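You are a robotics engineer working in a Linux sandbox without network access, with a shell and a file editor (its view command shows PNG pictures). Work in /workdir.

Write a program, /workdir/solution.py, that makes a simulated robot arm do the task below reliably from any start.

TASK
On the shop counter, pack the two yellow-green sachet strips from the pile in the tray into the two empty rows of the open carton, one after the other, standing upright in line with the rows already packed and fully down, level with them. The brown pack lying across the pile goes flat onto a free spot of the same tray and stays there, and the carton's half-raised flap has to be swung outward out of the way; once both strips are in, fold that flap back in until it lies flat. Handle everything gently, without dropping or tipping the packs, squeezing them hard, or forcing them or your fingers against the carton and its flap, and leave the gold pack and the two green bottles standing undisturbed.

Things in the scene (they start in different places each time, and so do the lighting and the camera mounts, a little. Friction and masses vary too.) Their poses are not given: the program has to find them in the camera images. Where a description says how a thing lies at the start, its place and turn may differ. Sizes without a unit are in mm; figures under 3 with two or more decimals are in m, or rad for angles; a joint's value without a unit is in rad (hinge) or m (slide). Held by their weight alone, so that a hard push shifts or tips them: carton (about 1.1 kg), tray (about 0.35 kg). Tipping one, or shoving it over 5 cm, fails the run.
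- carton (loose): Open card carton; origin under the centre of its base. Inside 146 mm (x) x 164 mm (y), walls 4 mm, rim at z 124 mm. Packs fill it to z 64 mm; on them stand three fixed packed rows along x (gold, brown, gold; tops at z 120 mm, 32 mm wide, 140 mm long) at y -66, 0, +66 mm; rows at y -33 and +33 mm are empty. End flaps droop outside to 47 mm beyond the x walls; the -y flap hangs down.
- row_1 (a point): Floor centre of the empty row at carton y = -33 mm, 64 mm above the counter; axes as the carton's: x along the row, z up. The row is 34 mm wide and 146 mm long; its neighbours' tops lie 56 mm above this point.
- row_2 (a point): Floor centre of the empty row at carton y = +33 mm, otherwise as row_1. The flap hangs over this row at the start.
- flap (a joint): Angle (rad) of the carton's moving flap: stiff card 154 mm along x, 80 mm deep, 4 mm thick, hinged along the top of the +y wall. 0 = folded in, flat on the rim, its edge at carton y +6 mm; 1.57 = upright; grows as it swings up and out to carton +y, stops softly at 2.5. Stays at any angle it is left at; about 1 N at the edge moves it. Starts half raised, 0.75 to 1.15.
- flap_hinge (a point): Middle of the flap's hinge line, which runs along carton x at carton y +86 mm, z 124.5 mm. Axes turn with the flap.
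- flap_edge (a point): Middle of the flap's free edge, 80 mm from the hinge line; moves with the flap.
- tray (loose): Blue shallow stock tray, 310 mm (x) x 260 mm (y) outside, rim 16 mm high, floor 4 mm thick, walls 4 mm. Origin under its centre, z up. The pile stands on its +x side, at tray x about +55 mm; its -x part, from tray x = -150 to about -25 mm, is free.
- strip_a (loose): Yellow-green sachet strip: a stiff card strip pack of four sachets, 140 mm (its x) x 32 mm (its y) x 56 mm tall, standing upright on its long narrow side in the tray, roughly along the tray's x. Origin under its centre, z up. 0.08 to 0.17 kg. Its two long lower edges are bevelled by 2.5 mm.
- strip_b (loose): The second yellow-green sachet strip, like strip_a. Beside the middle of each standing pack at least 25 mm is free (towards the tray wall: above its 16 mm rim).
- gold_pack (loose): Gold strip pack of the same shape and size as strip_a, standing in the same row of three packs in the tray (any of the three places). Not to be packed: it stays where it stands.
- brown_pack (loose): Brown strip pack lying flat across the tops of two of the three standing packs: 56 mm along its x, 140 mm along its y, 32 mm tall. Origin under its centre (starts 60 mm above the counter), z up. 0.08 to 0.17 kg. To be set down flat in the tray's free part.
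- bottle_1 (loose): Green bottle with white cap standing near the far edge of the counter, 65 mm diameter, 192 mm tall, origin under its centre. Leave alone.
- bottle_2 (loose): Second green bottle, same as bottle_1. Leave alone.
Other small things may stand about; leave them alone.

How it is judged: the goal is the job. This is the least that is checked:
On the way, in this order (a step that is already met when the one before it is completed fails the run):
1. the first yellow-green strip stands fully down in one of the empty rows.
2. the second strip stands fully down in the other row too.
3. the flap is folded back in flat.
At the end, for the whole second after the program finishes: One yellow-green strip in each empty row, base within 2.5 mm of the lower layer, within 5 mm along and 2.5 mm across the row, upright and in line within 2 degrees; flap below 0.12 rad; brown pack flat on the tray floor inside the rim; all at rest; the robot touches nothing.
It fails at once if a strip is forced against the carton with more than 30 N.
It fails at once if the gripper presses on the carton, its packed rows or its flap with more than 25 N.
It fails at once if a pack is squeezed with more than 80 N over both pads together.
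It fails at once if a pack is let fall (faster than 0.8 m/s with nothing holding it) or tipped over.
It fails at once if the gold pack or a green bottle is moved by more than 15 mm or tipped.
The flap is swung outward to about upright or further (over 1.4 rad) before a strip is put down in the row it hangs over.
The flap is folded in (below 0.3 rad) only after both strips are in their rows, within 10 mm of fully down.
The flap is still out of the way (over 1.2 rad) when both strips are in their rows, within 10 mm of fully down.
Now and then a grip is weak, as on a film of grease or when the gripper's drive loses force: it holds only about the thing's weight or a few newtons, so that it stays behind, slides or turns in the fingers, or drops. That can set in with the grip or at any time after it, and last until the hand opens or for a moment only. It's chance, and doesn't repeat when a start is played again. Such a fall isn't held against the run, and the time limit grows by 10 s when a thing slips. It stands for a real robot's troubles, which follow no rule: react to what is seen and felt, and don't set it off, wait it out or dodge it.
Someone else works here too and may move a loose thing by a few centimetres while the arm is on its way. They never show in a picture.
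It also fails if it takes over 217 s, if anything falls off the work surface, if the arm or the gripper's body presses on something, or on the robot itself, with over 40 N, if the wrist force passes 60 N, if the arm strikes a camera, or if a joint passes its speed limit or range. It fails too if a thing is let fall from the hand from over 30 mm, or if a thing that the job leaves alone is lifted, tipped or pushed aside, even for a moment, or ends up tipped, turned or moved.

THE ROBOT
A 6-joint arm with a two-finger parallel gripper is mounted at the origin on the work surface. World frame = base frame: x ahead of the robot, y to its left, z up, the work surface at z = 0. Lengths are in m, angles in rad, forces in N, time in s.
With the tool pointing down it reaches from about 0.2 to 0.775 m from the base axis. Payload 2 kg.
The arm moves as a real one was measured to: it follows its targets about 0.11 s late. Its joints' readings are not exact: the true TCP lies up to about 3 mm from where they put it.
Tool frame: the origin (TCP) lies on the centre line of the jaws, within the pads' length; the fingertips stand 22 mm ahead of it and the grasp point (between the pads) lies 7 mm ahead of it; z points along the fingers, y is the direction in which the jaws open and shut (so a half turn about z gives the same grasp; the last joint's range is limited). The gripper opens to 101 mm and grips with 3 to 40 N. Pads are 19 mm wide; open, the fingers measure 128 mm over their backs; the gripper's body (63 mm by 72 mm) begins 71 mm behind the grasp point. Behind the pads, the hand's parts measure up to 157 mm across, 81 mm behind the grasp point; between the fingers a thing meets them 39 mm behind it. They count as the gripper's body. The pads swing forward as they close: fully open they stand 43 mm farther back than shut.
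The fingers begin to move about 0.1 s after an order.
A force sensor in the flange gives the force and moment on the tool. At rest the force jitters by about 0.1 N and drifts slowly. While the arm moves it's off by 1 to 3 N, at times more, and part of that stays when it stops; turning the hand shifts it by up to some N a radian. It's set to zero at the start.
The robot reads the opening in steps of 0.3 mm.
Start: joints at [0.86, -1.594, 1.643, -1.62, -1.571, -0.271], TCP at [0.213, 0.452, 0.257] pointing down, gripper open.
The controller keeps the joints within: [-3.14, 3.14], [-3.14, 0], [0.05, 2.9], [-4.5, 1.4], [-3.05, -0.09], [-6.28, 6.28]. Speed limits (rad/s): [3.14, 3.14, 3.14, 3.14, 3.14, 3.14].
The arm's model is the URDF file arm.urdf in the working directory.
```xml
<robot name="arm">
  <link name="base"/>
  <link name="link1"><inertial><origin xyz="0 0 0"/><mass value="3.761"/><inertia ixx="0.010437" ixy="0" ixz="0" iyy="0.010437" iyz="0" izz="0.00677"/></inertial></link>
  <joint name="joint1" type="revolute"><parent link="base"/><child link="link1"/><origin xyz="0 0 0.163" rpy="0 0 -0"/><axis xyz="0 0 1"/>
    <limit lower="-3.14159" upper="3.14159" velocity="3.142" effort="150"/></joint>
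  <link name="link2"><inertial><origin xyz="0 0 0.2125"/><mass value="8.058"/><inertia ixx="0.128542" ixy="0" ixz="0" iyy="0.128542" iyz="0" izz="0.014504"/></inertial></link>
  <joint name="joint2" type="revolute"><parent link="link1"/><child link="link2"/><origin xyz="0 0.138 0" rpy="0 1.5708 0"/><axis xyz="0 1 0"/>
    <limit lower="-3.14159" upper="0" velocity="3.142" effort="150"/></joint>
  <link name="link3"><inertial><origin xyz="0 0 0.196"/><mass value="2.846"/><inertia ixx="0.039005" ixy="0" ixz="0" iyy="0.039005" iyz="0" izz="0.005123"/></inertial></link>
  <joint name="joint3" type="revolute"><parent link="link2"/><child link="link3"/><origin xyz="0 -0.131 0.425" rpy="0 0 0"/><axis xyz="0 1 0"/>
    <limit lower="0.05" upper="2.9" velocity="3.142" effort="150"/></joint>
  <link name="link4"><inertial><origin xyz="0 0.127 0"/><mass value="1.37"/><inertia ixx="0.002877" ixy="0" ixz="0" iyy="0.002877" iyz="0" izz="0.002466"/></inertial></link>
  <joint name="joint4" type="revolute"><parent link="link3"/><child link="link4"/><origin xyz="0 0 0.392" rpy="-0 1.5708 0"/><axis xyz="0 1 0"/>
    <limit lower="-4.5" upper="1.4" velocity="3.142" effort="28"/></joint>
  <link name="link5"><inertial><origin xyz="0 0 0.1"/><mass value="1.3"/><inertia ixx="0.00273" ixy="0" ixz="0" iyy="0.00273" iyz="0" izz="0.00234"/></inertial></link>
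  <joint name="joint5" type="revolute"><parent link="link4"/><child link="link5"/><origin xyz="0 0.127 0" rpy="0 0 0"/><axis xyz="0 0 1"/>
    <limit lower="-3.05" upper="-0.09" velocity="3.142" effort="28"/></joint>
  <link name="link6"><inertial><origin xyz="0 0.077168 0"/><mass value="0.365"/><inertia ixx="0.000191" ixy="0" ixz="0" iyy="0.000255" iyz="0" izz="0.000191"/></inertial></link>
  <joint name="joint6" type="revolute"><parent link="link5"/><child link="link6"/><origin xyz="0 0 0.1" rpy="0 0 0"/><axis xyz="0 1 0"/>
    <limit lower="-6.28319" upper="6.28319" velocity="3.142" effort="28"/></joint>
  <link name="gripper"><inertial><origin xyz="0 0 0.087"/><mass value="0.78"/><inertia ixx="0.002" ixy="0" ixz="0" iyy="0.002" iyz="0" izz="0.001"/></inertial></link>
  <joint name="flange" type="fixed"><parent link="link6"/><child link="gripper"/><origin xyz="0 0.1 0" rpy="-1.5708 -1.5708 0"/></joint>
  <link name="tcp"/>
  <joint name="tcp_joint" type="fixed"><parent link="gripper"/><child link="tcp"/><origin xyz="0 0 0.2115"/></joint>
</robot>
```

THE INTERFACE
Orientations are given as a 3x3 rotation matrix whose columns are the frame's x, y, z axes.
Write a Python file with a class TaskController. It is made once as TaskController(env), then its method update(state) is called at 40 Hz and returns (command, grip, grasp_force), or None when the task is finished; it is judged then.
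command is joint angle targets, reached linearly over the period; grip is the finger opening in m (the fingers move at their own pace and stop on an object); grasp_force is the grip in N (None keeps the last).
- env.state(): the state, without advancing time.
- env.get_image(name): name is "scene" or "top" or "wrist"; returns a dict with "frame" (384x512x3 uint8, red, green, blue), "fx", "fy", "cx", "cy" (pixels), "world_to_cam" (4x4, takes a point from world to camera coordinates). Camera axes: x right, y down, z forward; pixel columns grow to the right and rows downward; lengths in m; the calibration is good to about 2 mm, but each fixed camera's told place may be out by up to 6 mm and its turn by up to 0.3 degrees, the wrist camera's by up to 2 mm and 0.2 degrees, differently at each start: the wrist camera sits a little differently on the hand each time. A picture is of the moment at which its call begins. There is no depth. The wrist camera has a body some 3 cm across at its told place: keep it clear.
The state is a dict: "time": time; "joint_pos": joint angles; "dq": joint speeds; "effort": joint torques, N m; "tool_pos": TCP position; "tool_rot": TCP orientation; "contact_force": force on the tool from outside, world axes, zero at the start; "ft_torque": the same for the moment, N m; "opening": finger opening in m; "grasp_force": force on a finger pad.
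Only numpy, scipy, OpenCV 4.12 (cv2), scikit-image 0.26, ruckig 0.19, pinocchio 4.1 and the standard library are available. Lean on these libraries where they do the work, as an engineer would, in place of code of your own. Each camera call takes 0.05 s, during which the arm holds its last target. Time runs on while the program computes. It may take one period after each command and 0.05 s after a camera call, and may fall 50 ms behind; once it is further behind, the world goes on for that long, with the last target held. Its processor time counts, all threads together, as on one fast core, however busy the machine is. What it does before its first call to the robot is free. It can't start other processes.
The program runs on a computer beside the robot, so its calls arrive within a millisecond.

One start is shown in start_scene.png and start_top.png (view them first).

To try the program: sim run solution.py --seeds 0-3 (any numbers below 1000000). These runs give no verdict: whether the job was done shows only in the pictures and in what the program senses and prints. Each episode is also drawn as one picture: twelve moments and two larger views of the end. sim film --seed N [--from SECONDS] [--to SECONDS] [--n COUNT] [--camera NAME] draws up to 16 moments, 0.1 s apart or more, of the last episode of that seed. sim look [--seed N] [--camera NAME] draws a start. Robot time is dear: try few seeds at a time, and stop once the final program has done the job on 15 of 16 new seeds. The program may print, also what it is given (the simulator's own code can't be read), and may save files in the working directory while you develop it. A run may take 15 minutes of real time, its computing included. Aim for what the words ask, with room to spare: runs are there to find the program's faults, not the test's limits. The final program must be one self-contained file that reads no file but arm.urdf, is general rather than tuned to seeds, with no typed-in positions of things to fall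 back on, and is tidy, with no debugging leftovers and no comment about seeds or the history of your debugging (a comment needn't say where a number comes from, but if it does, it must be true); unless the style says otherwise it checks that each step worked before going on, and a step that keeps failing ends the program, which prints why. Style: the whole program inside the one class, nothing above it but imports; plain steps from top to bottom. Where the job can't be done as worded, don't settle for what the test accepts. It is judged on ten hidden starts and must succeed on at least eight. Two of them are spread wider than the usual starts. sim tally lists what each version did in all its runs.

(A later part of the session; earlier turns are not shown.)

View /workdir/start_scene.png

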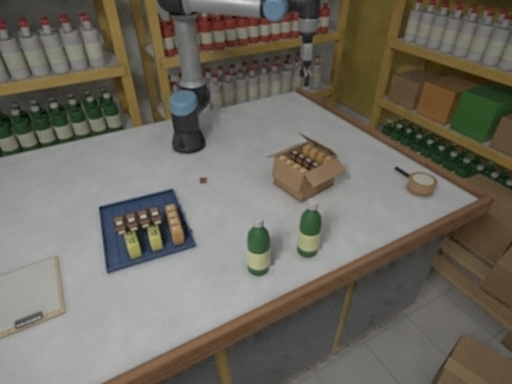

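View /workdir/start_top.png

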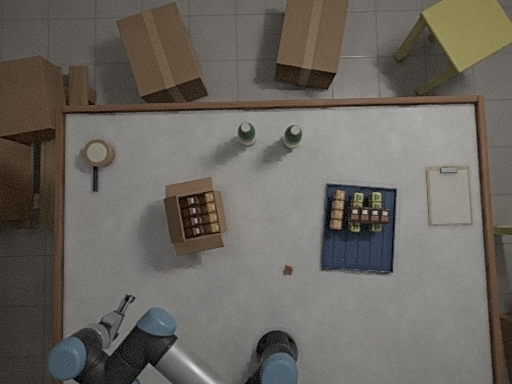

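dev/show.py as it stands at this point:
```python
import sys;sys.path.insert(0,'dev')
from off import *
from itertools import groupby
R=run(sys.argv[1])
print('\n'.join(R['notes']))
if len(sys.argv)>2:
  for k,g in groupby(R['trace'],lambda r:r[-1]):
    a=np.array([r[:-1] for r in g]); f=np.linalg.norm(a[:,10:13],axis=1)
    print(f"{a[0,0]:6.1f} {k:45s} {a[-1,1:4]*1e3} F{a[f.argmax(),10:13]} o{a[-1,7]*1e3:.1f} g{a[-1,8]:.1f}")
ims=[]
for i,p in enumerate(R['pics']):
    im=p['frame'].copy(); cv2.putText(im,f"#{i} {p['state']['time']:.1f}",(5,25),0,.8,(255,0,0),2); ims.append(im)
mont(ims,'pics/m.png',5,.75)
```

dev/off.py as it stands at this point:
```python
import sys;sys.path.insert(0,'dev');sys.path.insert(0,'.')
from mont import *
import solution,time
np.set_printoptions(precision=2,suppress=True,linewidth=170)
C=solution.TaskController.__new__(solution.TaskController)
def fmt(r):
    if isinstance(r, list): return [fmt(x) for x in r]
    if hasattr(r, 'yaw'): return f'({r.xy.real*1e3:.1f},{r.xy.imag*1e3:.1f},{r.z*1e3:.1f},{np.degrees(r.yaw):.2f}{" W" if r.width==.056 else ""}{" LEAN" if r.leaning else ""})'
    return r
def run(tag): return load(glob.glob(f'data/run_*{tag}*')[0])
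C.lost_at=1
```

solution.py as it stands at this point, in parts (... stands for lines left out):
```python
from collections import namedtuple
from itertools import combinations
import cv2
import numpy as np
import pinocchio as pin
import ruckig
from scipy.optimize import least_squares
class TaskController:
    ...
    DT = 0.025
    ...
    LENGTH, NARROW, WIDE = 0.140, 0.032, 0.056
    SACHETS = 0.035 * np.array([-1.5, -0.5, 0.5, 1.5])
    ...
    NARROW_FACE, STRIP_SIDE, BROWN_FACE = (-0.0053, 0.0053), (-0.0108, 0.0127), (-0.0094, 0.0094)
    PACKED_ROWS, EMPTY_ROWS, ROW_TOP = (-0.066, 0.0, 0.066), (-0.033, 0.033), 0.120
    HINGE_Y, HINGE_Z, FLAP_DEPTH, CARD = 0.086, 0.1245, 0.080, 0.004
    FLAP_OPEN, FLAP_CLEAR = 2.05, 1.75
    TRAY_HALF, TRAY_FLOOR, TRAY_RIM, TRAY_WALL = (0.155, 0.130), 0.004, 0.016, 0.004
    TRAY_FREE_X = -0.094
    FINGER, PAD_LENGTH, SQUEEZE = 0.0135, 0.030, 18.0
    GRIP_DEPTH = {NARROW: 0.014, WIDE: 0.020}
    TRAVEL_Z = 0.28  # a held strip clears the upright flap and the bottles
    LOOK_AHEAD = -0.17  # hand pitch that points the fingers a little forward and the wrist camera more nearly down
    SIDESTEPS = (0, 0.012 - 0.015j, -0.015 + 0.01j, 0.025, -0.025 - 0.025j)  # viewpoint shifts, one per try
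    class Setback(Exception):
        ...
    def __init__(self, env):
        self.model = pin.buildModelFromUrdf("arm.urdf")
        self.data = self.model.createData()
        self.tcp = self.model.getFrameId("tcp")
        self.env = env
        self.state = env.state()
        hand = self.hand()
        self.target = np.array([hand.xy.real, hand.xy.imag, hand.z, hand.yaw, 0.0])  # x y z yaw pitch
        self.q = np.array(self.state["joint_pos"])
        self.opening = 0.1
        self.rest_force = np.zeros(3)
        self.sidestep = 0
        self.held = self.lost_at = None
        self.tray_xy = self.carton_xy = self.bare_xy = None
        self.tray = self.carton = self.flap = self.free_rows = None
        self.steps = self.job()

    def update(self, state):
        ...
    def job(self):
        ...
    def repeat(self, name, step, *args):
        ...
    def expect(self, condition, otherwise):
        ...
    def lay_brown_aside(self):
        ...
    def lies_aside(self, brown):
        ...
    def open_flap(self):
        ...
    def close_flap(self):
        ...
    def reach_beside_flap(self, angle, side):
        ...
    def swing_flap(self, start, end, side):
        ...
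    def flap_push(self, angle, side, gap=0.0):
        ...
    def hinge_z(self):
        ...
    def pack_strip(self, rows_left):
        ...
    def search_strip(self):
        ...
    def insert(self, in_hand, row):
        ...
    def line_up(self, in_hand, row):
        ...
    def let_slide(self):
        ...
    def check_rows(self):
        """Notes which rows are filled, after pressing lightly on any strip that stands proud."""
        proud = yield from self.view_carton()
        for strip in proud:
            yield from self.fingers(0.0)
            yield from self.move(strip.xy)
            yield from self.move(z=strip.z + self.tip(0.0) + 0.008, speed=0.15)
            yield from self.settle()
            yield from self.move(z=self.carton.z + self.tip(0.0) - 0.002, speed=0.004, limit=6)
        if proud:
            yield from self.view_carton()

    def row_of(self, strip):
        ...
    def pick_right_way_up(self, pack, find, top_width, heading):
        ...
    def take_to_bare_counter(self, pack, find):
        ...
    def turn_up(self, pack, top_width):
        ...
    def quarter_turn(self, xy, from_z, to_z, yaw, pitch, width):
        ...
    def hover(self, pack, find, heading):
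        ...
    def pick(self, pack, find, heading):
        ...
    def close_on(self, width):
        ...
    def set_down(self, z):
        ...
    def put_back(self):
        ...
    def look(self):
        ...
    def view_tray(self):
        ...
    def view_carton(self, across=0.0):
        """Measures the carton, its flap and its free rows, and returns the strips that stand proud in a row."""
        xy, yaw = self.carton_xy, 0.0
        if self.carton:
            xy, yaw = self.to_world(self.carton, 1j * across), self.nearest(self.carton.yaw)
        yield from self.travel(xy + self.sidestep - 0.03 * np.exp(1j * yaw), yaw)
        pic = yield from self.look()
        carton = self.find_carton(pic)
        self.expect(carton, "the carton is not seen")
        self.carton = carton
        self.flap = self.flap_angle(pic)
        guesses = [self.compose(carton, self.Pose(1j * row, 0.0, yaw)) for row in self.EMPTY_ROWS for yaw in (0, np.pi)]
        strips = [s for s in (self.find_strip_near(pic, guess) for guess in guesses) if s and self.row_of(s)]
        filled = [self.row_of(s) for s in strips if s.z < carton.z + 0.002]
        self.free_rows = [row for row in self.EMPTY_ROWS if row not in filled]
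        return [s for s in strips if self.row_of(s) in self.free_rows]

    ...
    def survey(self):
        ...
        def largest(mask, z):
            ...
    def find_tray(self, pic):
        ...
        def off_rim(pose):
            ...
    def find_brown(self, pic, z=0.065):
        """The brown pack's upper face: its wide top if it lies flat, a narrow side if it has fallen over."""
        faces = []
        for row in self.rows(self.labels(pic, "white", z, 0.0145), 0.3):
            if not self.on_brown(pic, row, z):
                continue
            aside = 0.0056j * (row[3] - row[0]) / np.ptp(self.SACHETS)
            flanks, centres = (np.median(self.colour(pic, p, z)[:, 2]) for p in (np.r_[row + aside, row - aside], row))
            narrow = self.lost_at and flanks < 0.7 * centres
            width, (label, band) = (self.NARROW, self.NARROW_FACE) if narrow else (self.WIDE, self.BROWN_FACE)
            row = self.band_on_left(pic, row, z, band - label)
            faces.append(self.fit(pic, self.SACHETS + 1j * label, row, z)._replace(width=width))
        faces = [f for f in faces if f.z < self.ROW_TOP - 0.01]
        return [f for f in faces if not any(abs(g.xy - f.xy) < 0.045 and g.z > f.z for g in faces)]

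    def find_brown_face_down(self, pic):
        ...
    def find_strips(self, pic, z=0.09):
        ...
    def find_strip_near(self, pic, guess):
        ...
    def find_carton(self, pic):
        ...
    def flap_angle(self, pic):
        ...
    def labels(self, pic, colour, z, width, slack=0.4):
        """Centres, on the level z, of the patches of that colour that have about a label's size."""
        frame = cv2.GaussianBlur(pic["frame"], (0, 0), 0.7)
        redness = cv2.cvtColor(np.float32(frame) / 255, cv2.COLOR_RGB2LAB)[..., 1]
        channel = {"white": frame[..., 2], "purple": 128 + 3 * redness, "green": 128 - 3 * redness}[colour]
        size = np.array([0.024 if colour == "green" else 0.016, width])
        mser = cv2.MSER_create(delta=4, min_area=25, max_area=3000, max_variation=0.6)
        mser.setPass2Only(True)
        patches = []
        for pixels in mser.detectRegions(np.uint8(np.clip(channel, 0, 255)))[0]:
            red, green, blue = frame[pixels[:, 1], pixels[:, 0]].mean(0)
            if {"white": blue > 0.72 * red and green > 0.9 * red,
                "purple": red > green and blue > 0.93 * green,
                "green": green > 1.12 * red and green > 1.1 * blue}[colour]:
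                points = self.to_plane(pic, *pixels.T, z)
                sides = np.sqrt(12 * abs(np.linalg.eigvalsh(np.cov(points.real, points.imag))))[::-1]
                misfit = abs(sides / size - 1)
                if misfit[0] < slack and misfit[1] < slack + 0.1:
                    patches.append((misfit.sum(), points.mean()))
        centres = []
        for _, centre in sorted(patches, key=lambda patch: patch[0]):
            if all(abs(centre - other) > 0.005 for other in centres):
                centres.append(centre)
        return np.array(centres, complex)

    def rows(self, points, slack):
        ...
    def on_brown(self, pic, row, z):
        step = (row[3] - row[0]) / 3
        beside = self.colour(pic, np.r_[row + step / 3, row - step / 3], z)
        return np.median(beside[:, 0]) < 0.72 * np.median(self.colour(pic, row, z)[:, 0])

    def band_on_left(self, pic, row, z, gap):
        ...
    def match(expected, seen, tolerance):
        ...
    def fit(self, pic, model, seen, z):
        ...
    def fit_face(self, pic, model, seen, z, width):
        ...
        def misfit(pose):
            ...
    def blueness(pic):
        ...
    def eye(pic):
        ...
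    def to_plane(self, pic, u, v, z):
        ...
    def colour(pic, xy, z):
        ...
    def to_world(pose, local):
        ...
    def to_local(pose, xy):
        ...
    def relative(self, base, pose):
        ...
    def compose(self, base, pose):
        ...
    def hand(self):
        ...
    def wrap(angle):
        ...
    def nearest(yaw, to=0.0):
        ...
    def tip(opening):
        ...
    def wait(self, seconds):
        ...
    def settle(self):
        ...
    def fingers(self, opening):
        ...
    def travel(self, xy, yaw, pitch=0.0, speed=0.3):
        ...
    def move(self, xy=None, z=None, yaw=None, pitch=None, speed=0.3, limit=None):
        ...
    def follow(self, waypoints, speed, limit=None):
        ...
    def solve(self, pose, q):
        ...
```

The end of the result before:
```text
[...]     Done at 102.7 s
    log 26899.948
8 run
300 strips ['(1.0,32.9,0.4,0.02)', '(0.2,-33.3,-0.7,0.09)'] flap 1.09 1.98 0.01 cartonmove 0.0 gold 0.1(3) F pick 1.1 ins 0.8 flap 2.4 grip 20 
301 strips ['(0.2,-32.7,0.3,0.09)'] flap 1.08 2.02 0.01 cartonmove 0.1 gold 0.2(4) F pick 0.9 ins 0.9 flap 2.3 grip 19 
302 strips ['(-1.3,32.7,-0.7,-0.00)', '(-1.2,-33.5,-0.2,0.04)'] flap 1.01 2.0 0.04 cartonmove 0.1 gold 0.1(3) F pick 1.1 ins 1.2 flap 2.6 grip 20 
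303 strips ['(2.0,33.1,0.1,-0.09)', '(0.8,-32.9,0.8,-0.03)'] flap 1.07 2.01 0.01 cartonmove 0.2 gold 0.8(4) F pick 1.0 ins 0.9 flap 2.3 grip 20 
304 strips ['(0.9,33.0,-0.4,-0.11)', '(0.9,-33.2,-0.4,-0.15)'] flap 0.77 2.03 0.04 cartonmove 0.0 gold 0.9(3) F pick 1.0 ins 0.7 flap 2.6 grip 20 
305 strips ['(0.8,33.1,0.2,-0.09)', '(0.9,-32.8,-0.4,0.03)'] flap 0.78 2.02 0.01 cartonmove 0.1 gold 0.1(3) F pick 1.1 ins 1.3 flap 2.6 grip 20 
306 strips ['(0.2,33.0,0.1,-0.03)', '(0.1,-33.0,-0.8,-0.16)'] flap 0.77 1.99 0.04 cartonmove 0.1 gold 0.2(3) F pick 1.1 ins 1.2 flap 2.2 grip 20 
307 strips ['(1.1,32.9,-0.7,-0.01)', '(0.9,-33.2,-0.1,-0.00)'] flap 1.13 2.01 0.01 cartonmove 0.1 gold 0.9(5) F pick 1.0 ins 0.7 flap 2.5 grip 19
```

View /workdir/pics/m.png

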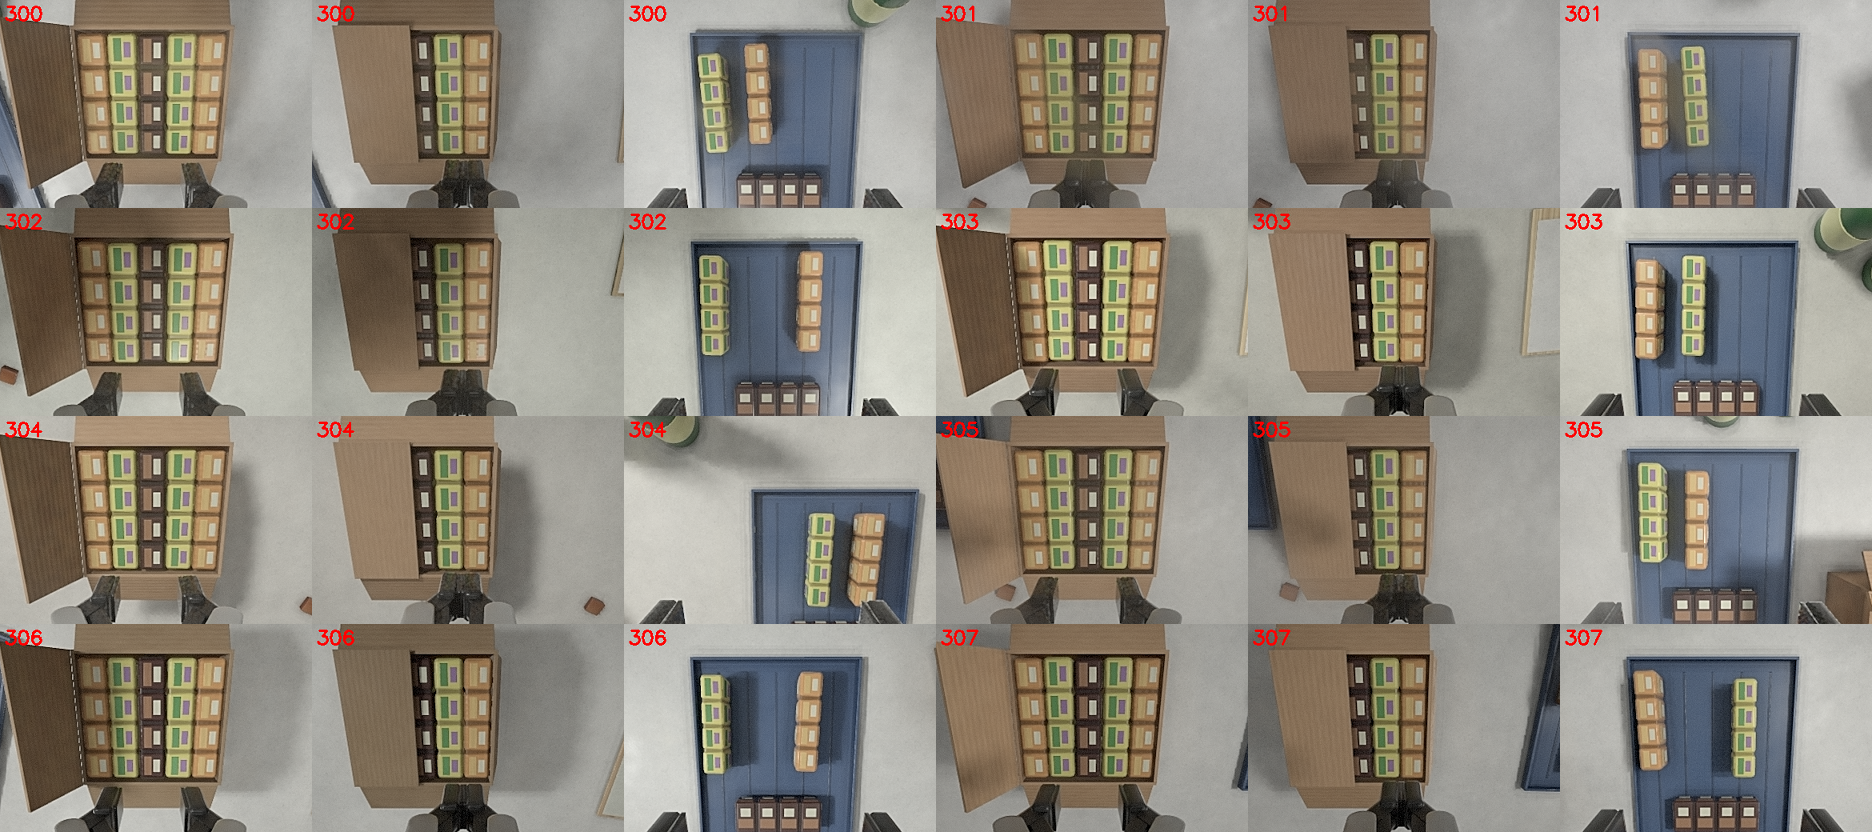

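```bash
cd /workdir; python dev/show.py 26760.981 1 | grep -v settle | awk '$1>76 && $1<100' | grep -v None; python - <<'E'
import sys;sys.path.insert(0,'dev')
from off import *
C.lost_at=None
R=run('26887.542'); T=np.array([r[:-1] for r in R['trace']]); T=T[(T[:,0]>44.3)&(T[:,0]<45.5)][::5]; print(np.c_[T[:,0],T[:,3]*1e3,T[:,7]*1e3,T[:,8]])
ims=[]
p=run('26899.948')['pics'][2]; l=C.labels(p,'white',.093,.0145); print(l*1e3,[(r*1e3,C.on_brown(p,r,.093)) for r in C.rows(l,.3)]); f=p['frame'].copy()
for u,v in proj(p,np.c_[l.real,l.imag,l.real*0+.093]): cv2.circle(f,(round(u),round(v)),2,(255,0,0),-1)
ims.append(f)
V=[p for p in run('26760.981')['pics'] if p['where'][1]=='view_carton']
for p in V[3:5]:
    f=p['frame'].copy()
    for c,col in (('green',(255,0,0)),('purple',(0,0,255))):
        l=C.labels(p,c,.121,.008,.15)
        for u,v in proj(p,np.c_[l.real,l.imag,l.real*0+.121]): cv2.circle(f,(round(u),round(v)),1,col,-1)
    ims.append(cv2.resize(f[20:212,128:384],None,fx=2,fy=2,interpolation=cv2.INTER_CUBIC))
mont(ims,'pics/m.png',3,1.3)
E
```

View /workdir/pics/m.png

```text
76.1 #17 find_strip_near (535.1,-182.9,197.6,10.24)
76.1 #17 find_carton (540.9,-215.4,120.6,10.20)
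86.7 #18 find_carton (540.4,-214.9,120.7,10.21)
86.7 #18 flap_angle 2.0100000000000002
86.7 #18 find_strip_near (546.3,-247.0,120.8,10.26)
86.7 #18 find_strip_near (534.9,-182.2,123.0,10.02)
94.3 #19 find_carton (540.3,-214.9,120.6,10.21)
94.3 #19 flap_angle 2.02
94.3 #19 find_strip_near (546.2,-247.1,120.1,10.28)
94.3 #19 find_strip_near (534.9,-182.2,122.7,10.04)
95.3 #20 find_carton (540.3,-214.9,120.7,10.24)
95.3 #20 flap_angle 2.02
95.3 #20 find_strip_near (546.1,-247.1,120.7,10.17)
95.3 #20 find_strip_near (534.3,-182.1,121.0,10.18)
96.2 #21 find_carton (540.4,-214.8,120.6,10.20)
96.2 #21 flap_angle 2.02
96.2 #21 find_strip_near (546.3,-247.0,120.4,10.26)
96.2 #21 find_strip_near (535.0,-182.1,122.8,10.05)
  76.1 pack_strip/insert/line_up/move/follow         [ 534.89 -183.65  201.35] F[ 0.24 -0.06  0.12] o31.5 g16.5
  76.6 pack_strip/insert/move/follow                 [ 534.81 -183.67  141.36] F[-0.63 -0.16  0.39] o31.5 g16.5
  81.9 pack_strip/insert/let_slide                   [ 534.82 -183.66  141.06] F[-0.08  0.19  0.53] o31.8 g0.3
  84.4 pack_strip/insert/let_slide/fingers/wait      [ 534.87 -183.72  141.15] F[-0.06  0.02  1.14] o39.9 g0.0
  84.7 pack_strip/check_rows/view_carton/travel/move/follow [ 512.99 -218.24  280.03] F[-0.   -0.68  2.  ] o39.9 g0.0
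  86.7 pack_strip/check_rows/fingers/wait            [ 511.36 -220.74  280.01] F[-0.13 -0.24 -0.23] o0.0 g0.0
  87.3 pack_strip/check_rows/move/follow             [ 534.71 -182.12  155.72] F[-0.49 -1.31  0.35] o-0.0 g0.0
  89.5 pack_strip/check_rows/move/follow             [ 534.93 -182.22  142.43] F[-2.41  1.13  7.03] o0.0 g3.4
  92.3 pack_strip/check_rows/view_carton/travel/move/follow [ 512.03 -218.43  280.03] F[-2.66  1.47  8.46] o-0.0 g0.0
  94.3 pack_strip/check_rows/view_carton/travel/move/follow [ 521.2  -233.2   279.99] F[-0.99  0.3   0.42] o-0.0 g0.0
  95.3 close_flap/view_carton/travel/move/follow     [ 512.4  -222.2   280.07] F[ 0.   -1.37 -0.12] o-0.0 g0.0
  96.2 close_flap/reach_beside_flap/travel/move/follow [512.01 -60.52 280.1 ] F[ 0.11 -2.02 -0.24] o-0.0 g0.0
  97.8 close_flap/reach_beside_flap/follow           [511.98 -57.61 198.01] F[0.26 0.32 1.13] o-0.0 g0.0
  99.1 close_flap/swing_flap/follow                  [ 534.39 -181.56  161.  ] F[-0.45 -0.33  2.26] o0.0 g0.4
[[44.31 65.18 31.82  2.45]
 [44.43 65.17 31.82  2.43]
 [44.56 65.2  31.82  2.42]
 [44.73 65.21 31.82  2.39]
 [44.86 66.45 31.82  2.28]
 [44.98 70.77 31.82  2.38]
 [45.11 75.36 31.82  2.41]
 [45.23 77.06 31.82  2.42]
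 [45.36 79.75 30.89  0.  ]
 [45.48 88.88 19.97  0.  ]]
[655.02-179.99j 659.57-214.65j 668.09-283.85j 691.54-269.22j 663.75-249.41j 614.3 -201.2j  726.57-273.7j  683.3 -192.59j 590.49-205.26j 650.39-284.59j 620.15-279.59j
 622.92-262.44j 587.05-255.79j] [(array([655.02-179.99j, 659.57-214.65j, 663.75-249.41j, 668.09-283.85j]), np.False_)]
```

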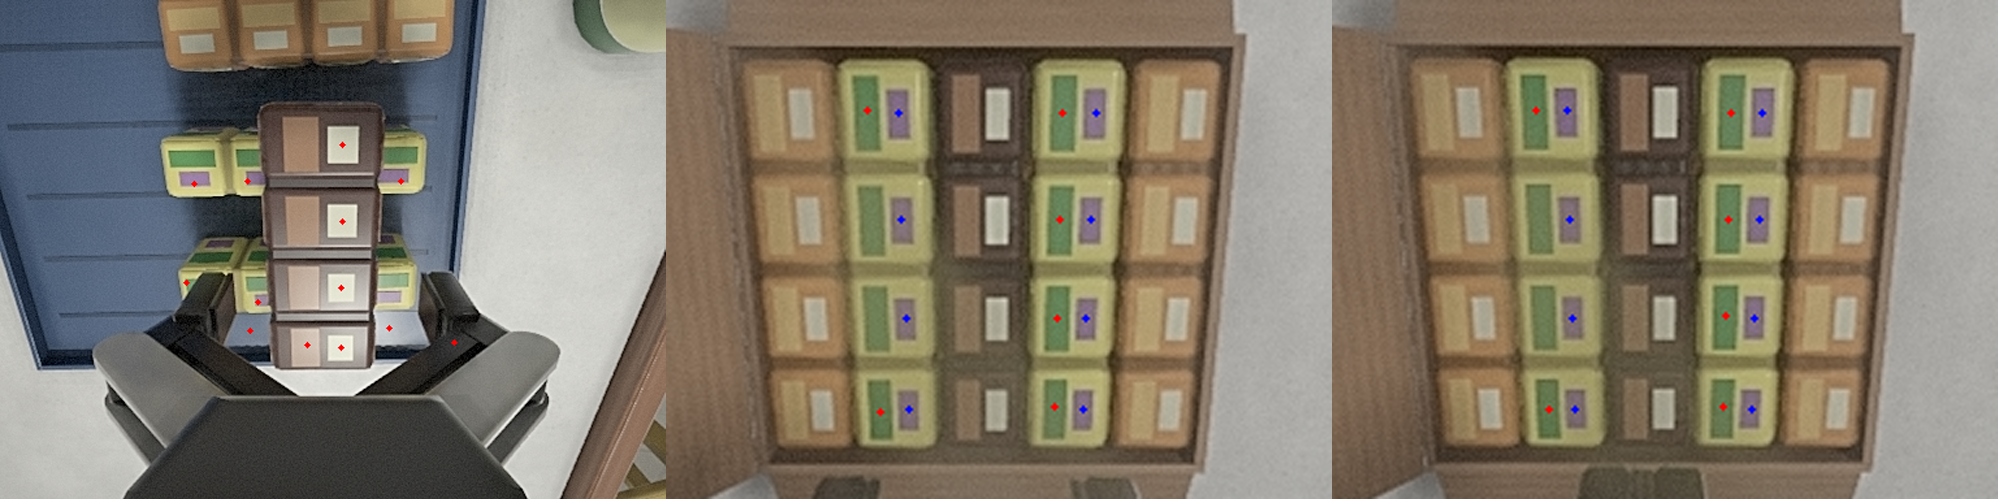

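```bash
cd /workdir; python - <<'E'
import sys;sys.path.insert(0,'dev')
from off import *
out={'brown':[],'gold':[]}
for f in sorted(glob.glob('data/run_2[3-6]*'))[::2]+glob.glob('data/run_26899*'):
    for p in load(f)['pics'][1:4]:
        if p['where'][1] not in('view_tray','hover','pick'): continue
        z=.065 if p['where'][1]=='view_tray' else .092
        for row in C.rows(C.labels(p,'white',z,.0145),.3):
            step=(row[3]-row[0])/3; b=C.colour(p,np.r_[row+step/3,row-step/3],z)[:,0]; c=C.colour(p,row,z)[:,0]; r=b/np.r_[c,c]
            h=C.fit(p,C.SACHETS,row,z).z; out['gold' if .05<h<.075 else 'brown'].append((np.median(b)/np.median(c),np.percentile(r,25)))
for k,v in out.items(): print(k,len(v));print(np.percentile(v,[0,5,50,95,100],axis=0).T)
E
```

```text
brown 77
[[0.43 0.45 0.51 0.66 0.95]
 [0.43 0.44 0.49 0.56 0.94]]
gold 44
[[0.43 0.91 0.95 1.28 1.31]
 [0.41 0.89 0.94 1.26 1.29]]
```

```bash
cd /workdir; python - <<'E'
s=open('solution.py').read()
def rep(a,b):
    global s
    assert a in s,a
    s=s.replace(a,b)
rep('''        step = (row[3] - row[0]) / 3
        beside = self.colour(pic, np.r_[row + step / 3, row - step / 3], z)
        return np.median(beside[:, 0]) < 0.72 * np.median(self.colour(pic, row, z)[:, 0])
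''','''        """Whether these white labels are on a brown pack rather than a gold one; glare may brighten some."""
        step = (row[3] - row[0]) / 3
        beside = self.colour(pic, np.array([row + step / 3, row - step / 3]), z)[..., 0]
        return np.percentile(beside / (self.colour(pic, row, z)[:, 0] + 1), 25) < 0.74
''')
rep('''        faces = [f for f in faces if f.z < self.ROW_TOP - 0.01]
''','''        standing = self.TRAY_FLOOR + self.WIDE  # a face at this height is the gold pack's, unless brown has fallen
        faces = [f for f in faces if f.z < self.ROW_TOP - 0.01 and (self.lost_at or abs(f.z - standing) > 0.012)]
''')
rep('''self.carton.z + self.tip(0.0) - 0.002, speed=0.004, limit=6)
''','''self.carton.z + self.tip(0.0) - 0.002, speed=0.004, limit=5)
            if self.target[2] < self.carton.z + self.tip(0.0) + 0.003:
                self.felt_down.add(self.row_of(strip))
''')
rep('''if s.z < carton.z + 0.002]
        self.free_rows = [row for row in self.EMPTY_ROWS if row not in filled]''','''if s.z < carton.z + 0.002]
        self.free_rows = [row for row in self.EMPTY_ROWS if row not in filled and row not in self.felt_down]''')
rep("        self.steps = self.job()","        self.felt_down = set()\n        self.steps = self.job()")
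rep('after pressing lightly on any strip that stands proud','after pressing lightly on any strip that seems to stand proud')
rep("green > 1.12 * red and","green > 1.08 * red and")
open('solution.py','w').write(s)
E
awk 'length>120{print FNR": "length}' solution.py; python - <<'E'
import sys;sys.path.insert(0,'dev')
from off import *
import re
C.lost_at=None
print(fmt(C.find_brown(run('26899.948')['pics'][2],.093)))
n=0
for f in sorted(glob.glob('data/run_26[3-9]*')):
    R=load(f); C.carton=None
    for note in R['notes']:
        m=re.match(r'\S+ #(\d+) find_(brown|strips|carton) (.*)',note)
        if not m: continue
        p=R['pics'][int(m[1])]; far=p['where'][1]!='hover'; old=re.findall(r'\(([-\d.]+),([-\d.]+),([-\d.]+)',m[3]); n+=1
        if m[2]=='carton': C.carton=C.find_carton(p); new=[C.carton]
        else: new=getattr(C,'find_'+m[2])(*([p] if far else [p,.093 if m[2]=='brown' else .061]))
        if not(len(new)==len(old) and all(any(abs(s.xy*1e3-complex(float(o[0]),float(o[1])))<1.2 for s in new) for o in old)): print(f[-13:],m[1],m[2],p['where'][1],old,fmt(new))
print(n)
E
```

```text
['(652.3,-233.3,92.5,97.14 W)']
26517.091.pkl 13 strips search_strip [('560.1', '111.6', '117.6'), ('614.7', '-165.7', '61.3')] ['(560.8,109.7,120.5,3.07)', '(614.7,-165.6,61.1,-1.23)']
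26899.948.pkl 2 brown hover [] ['(652.3,-233.3,92.5,97.14 W)']
282
```

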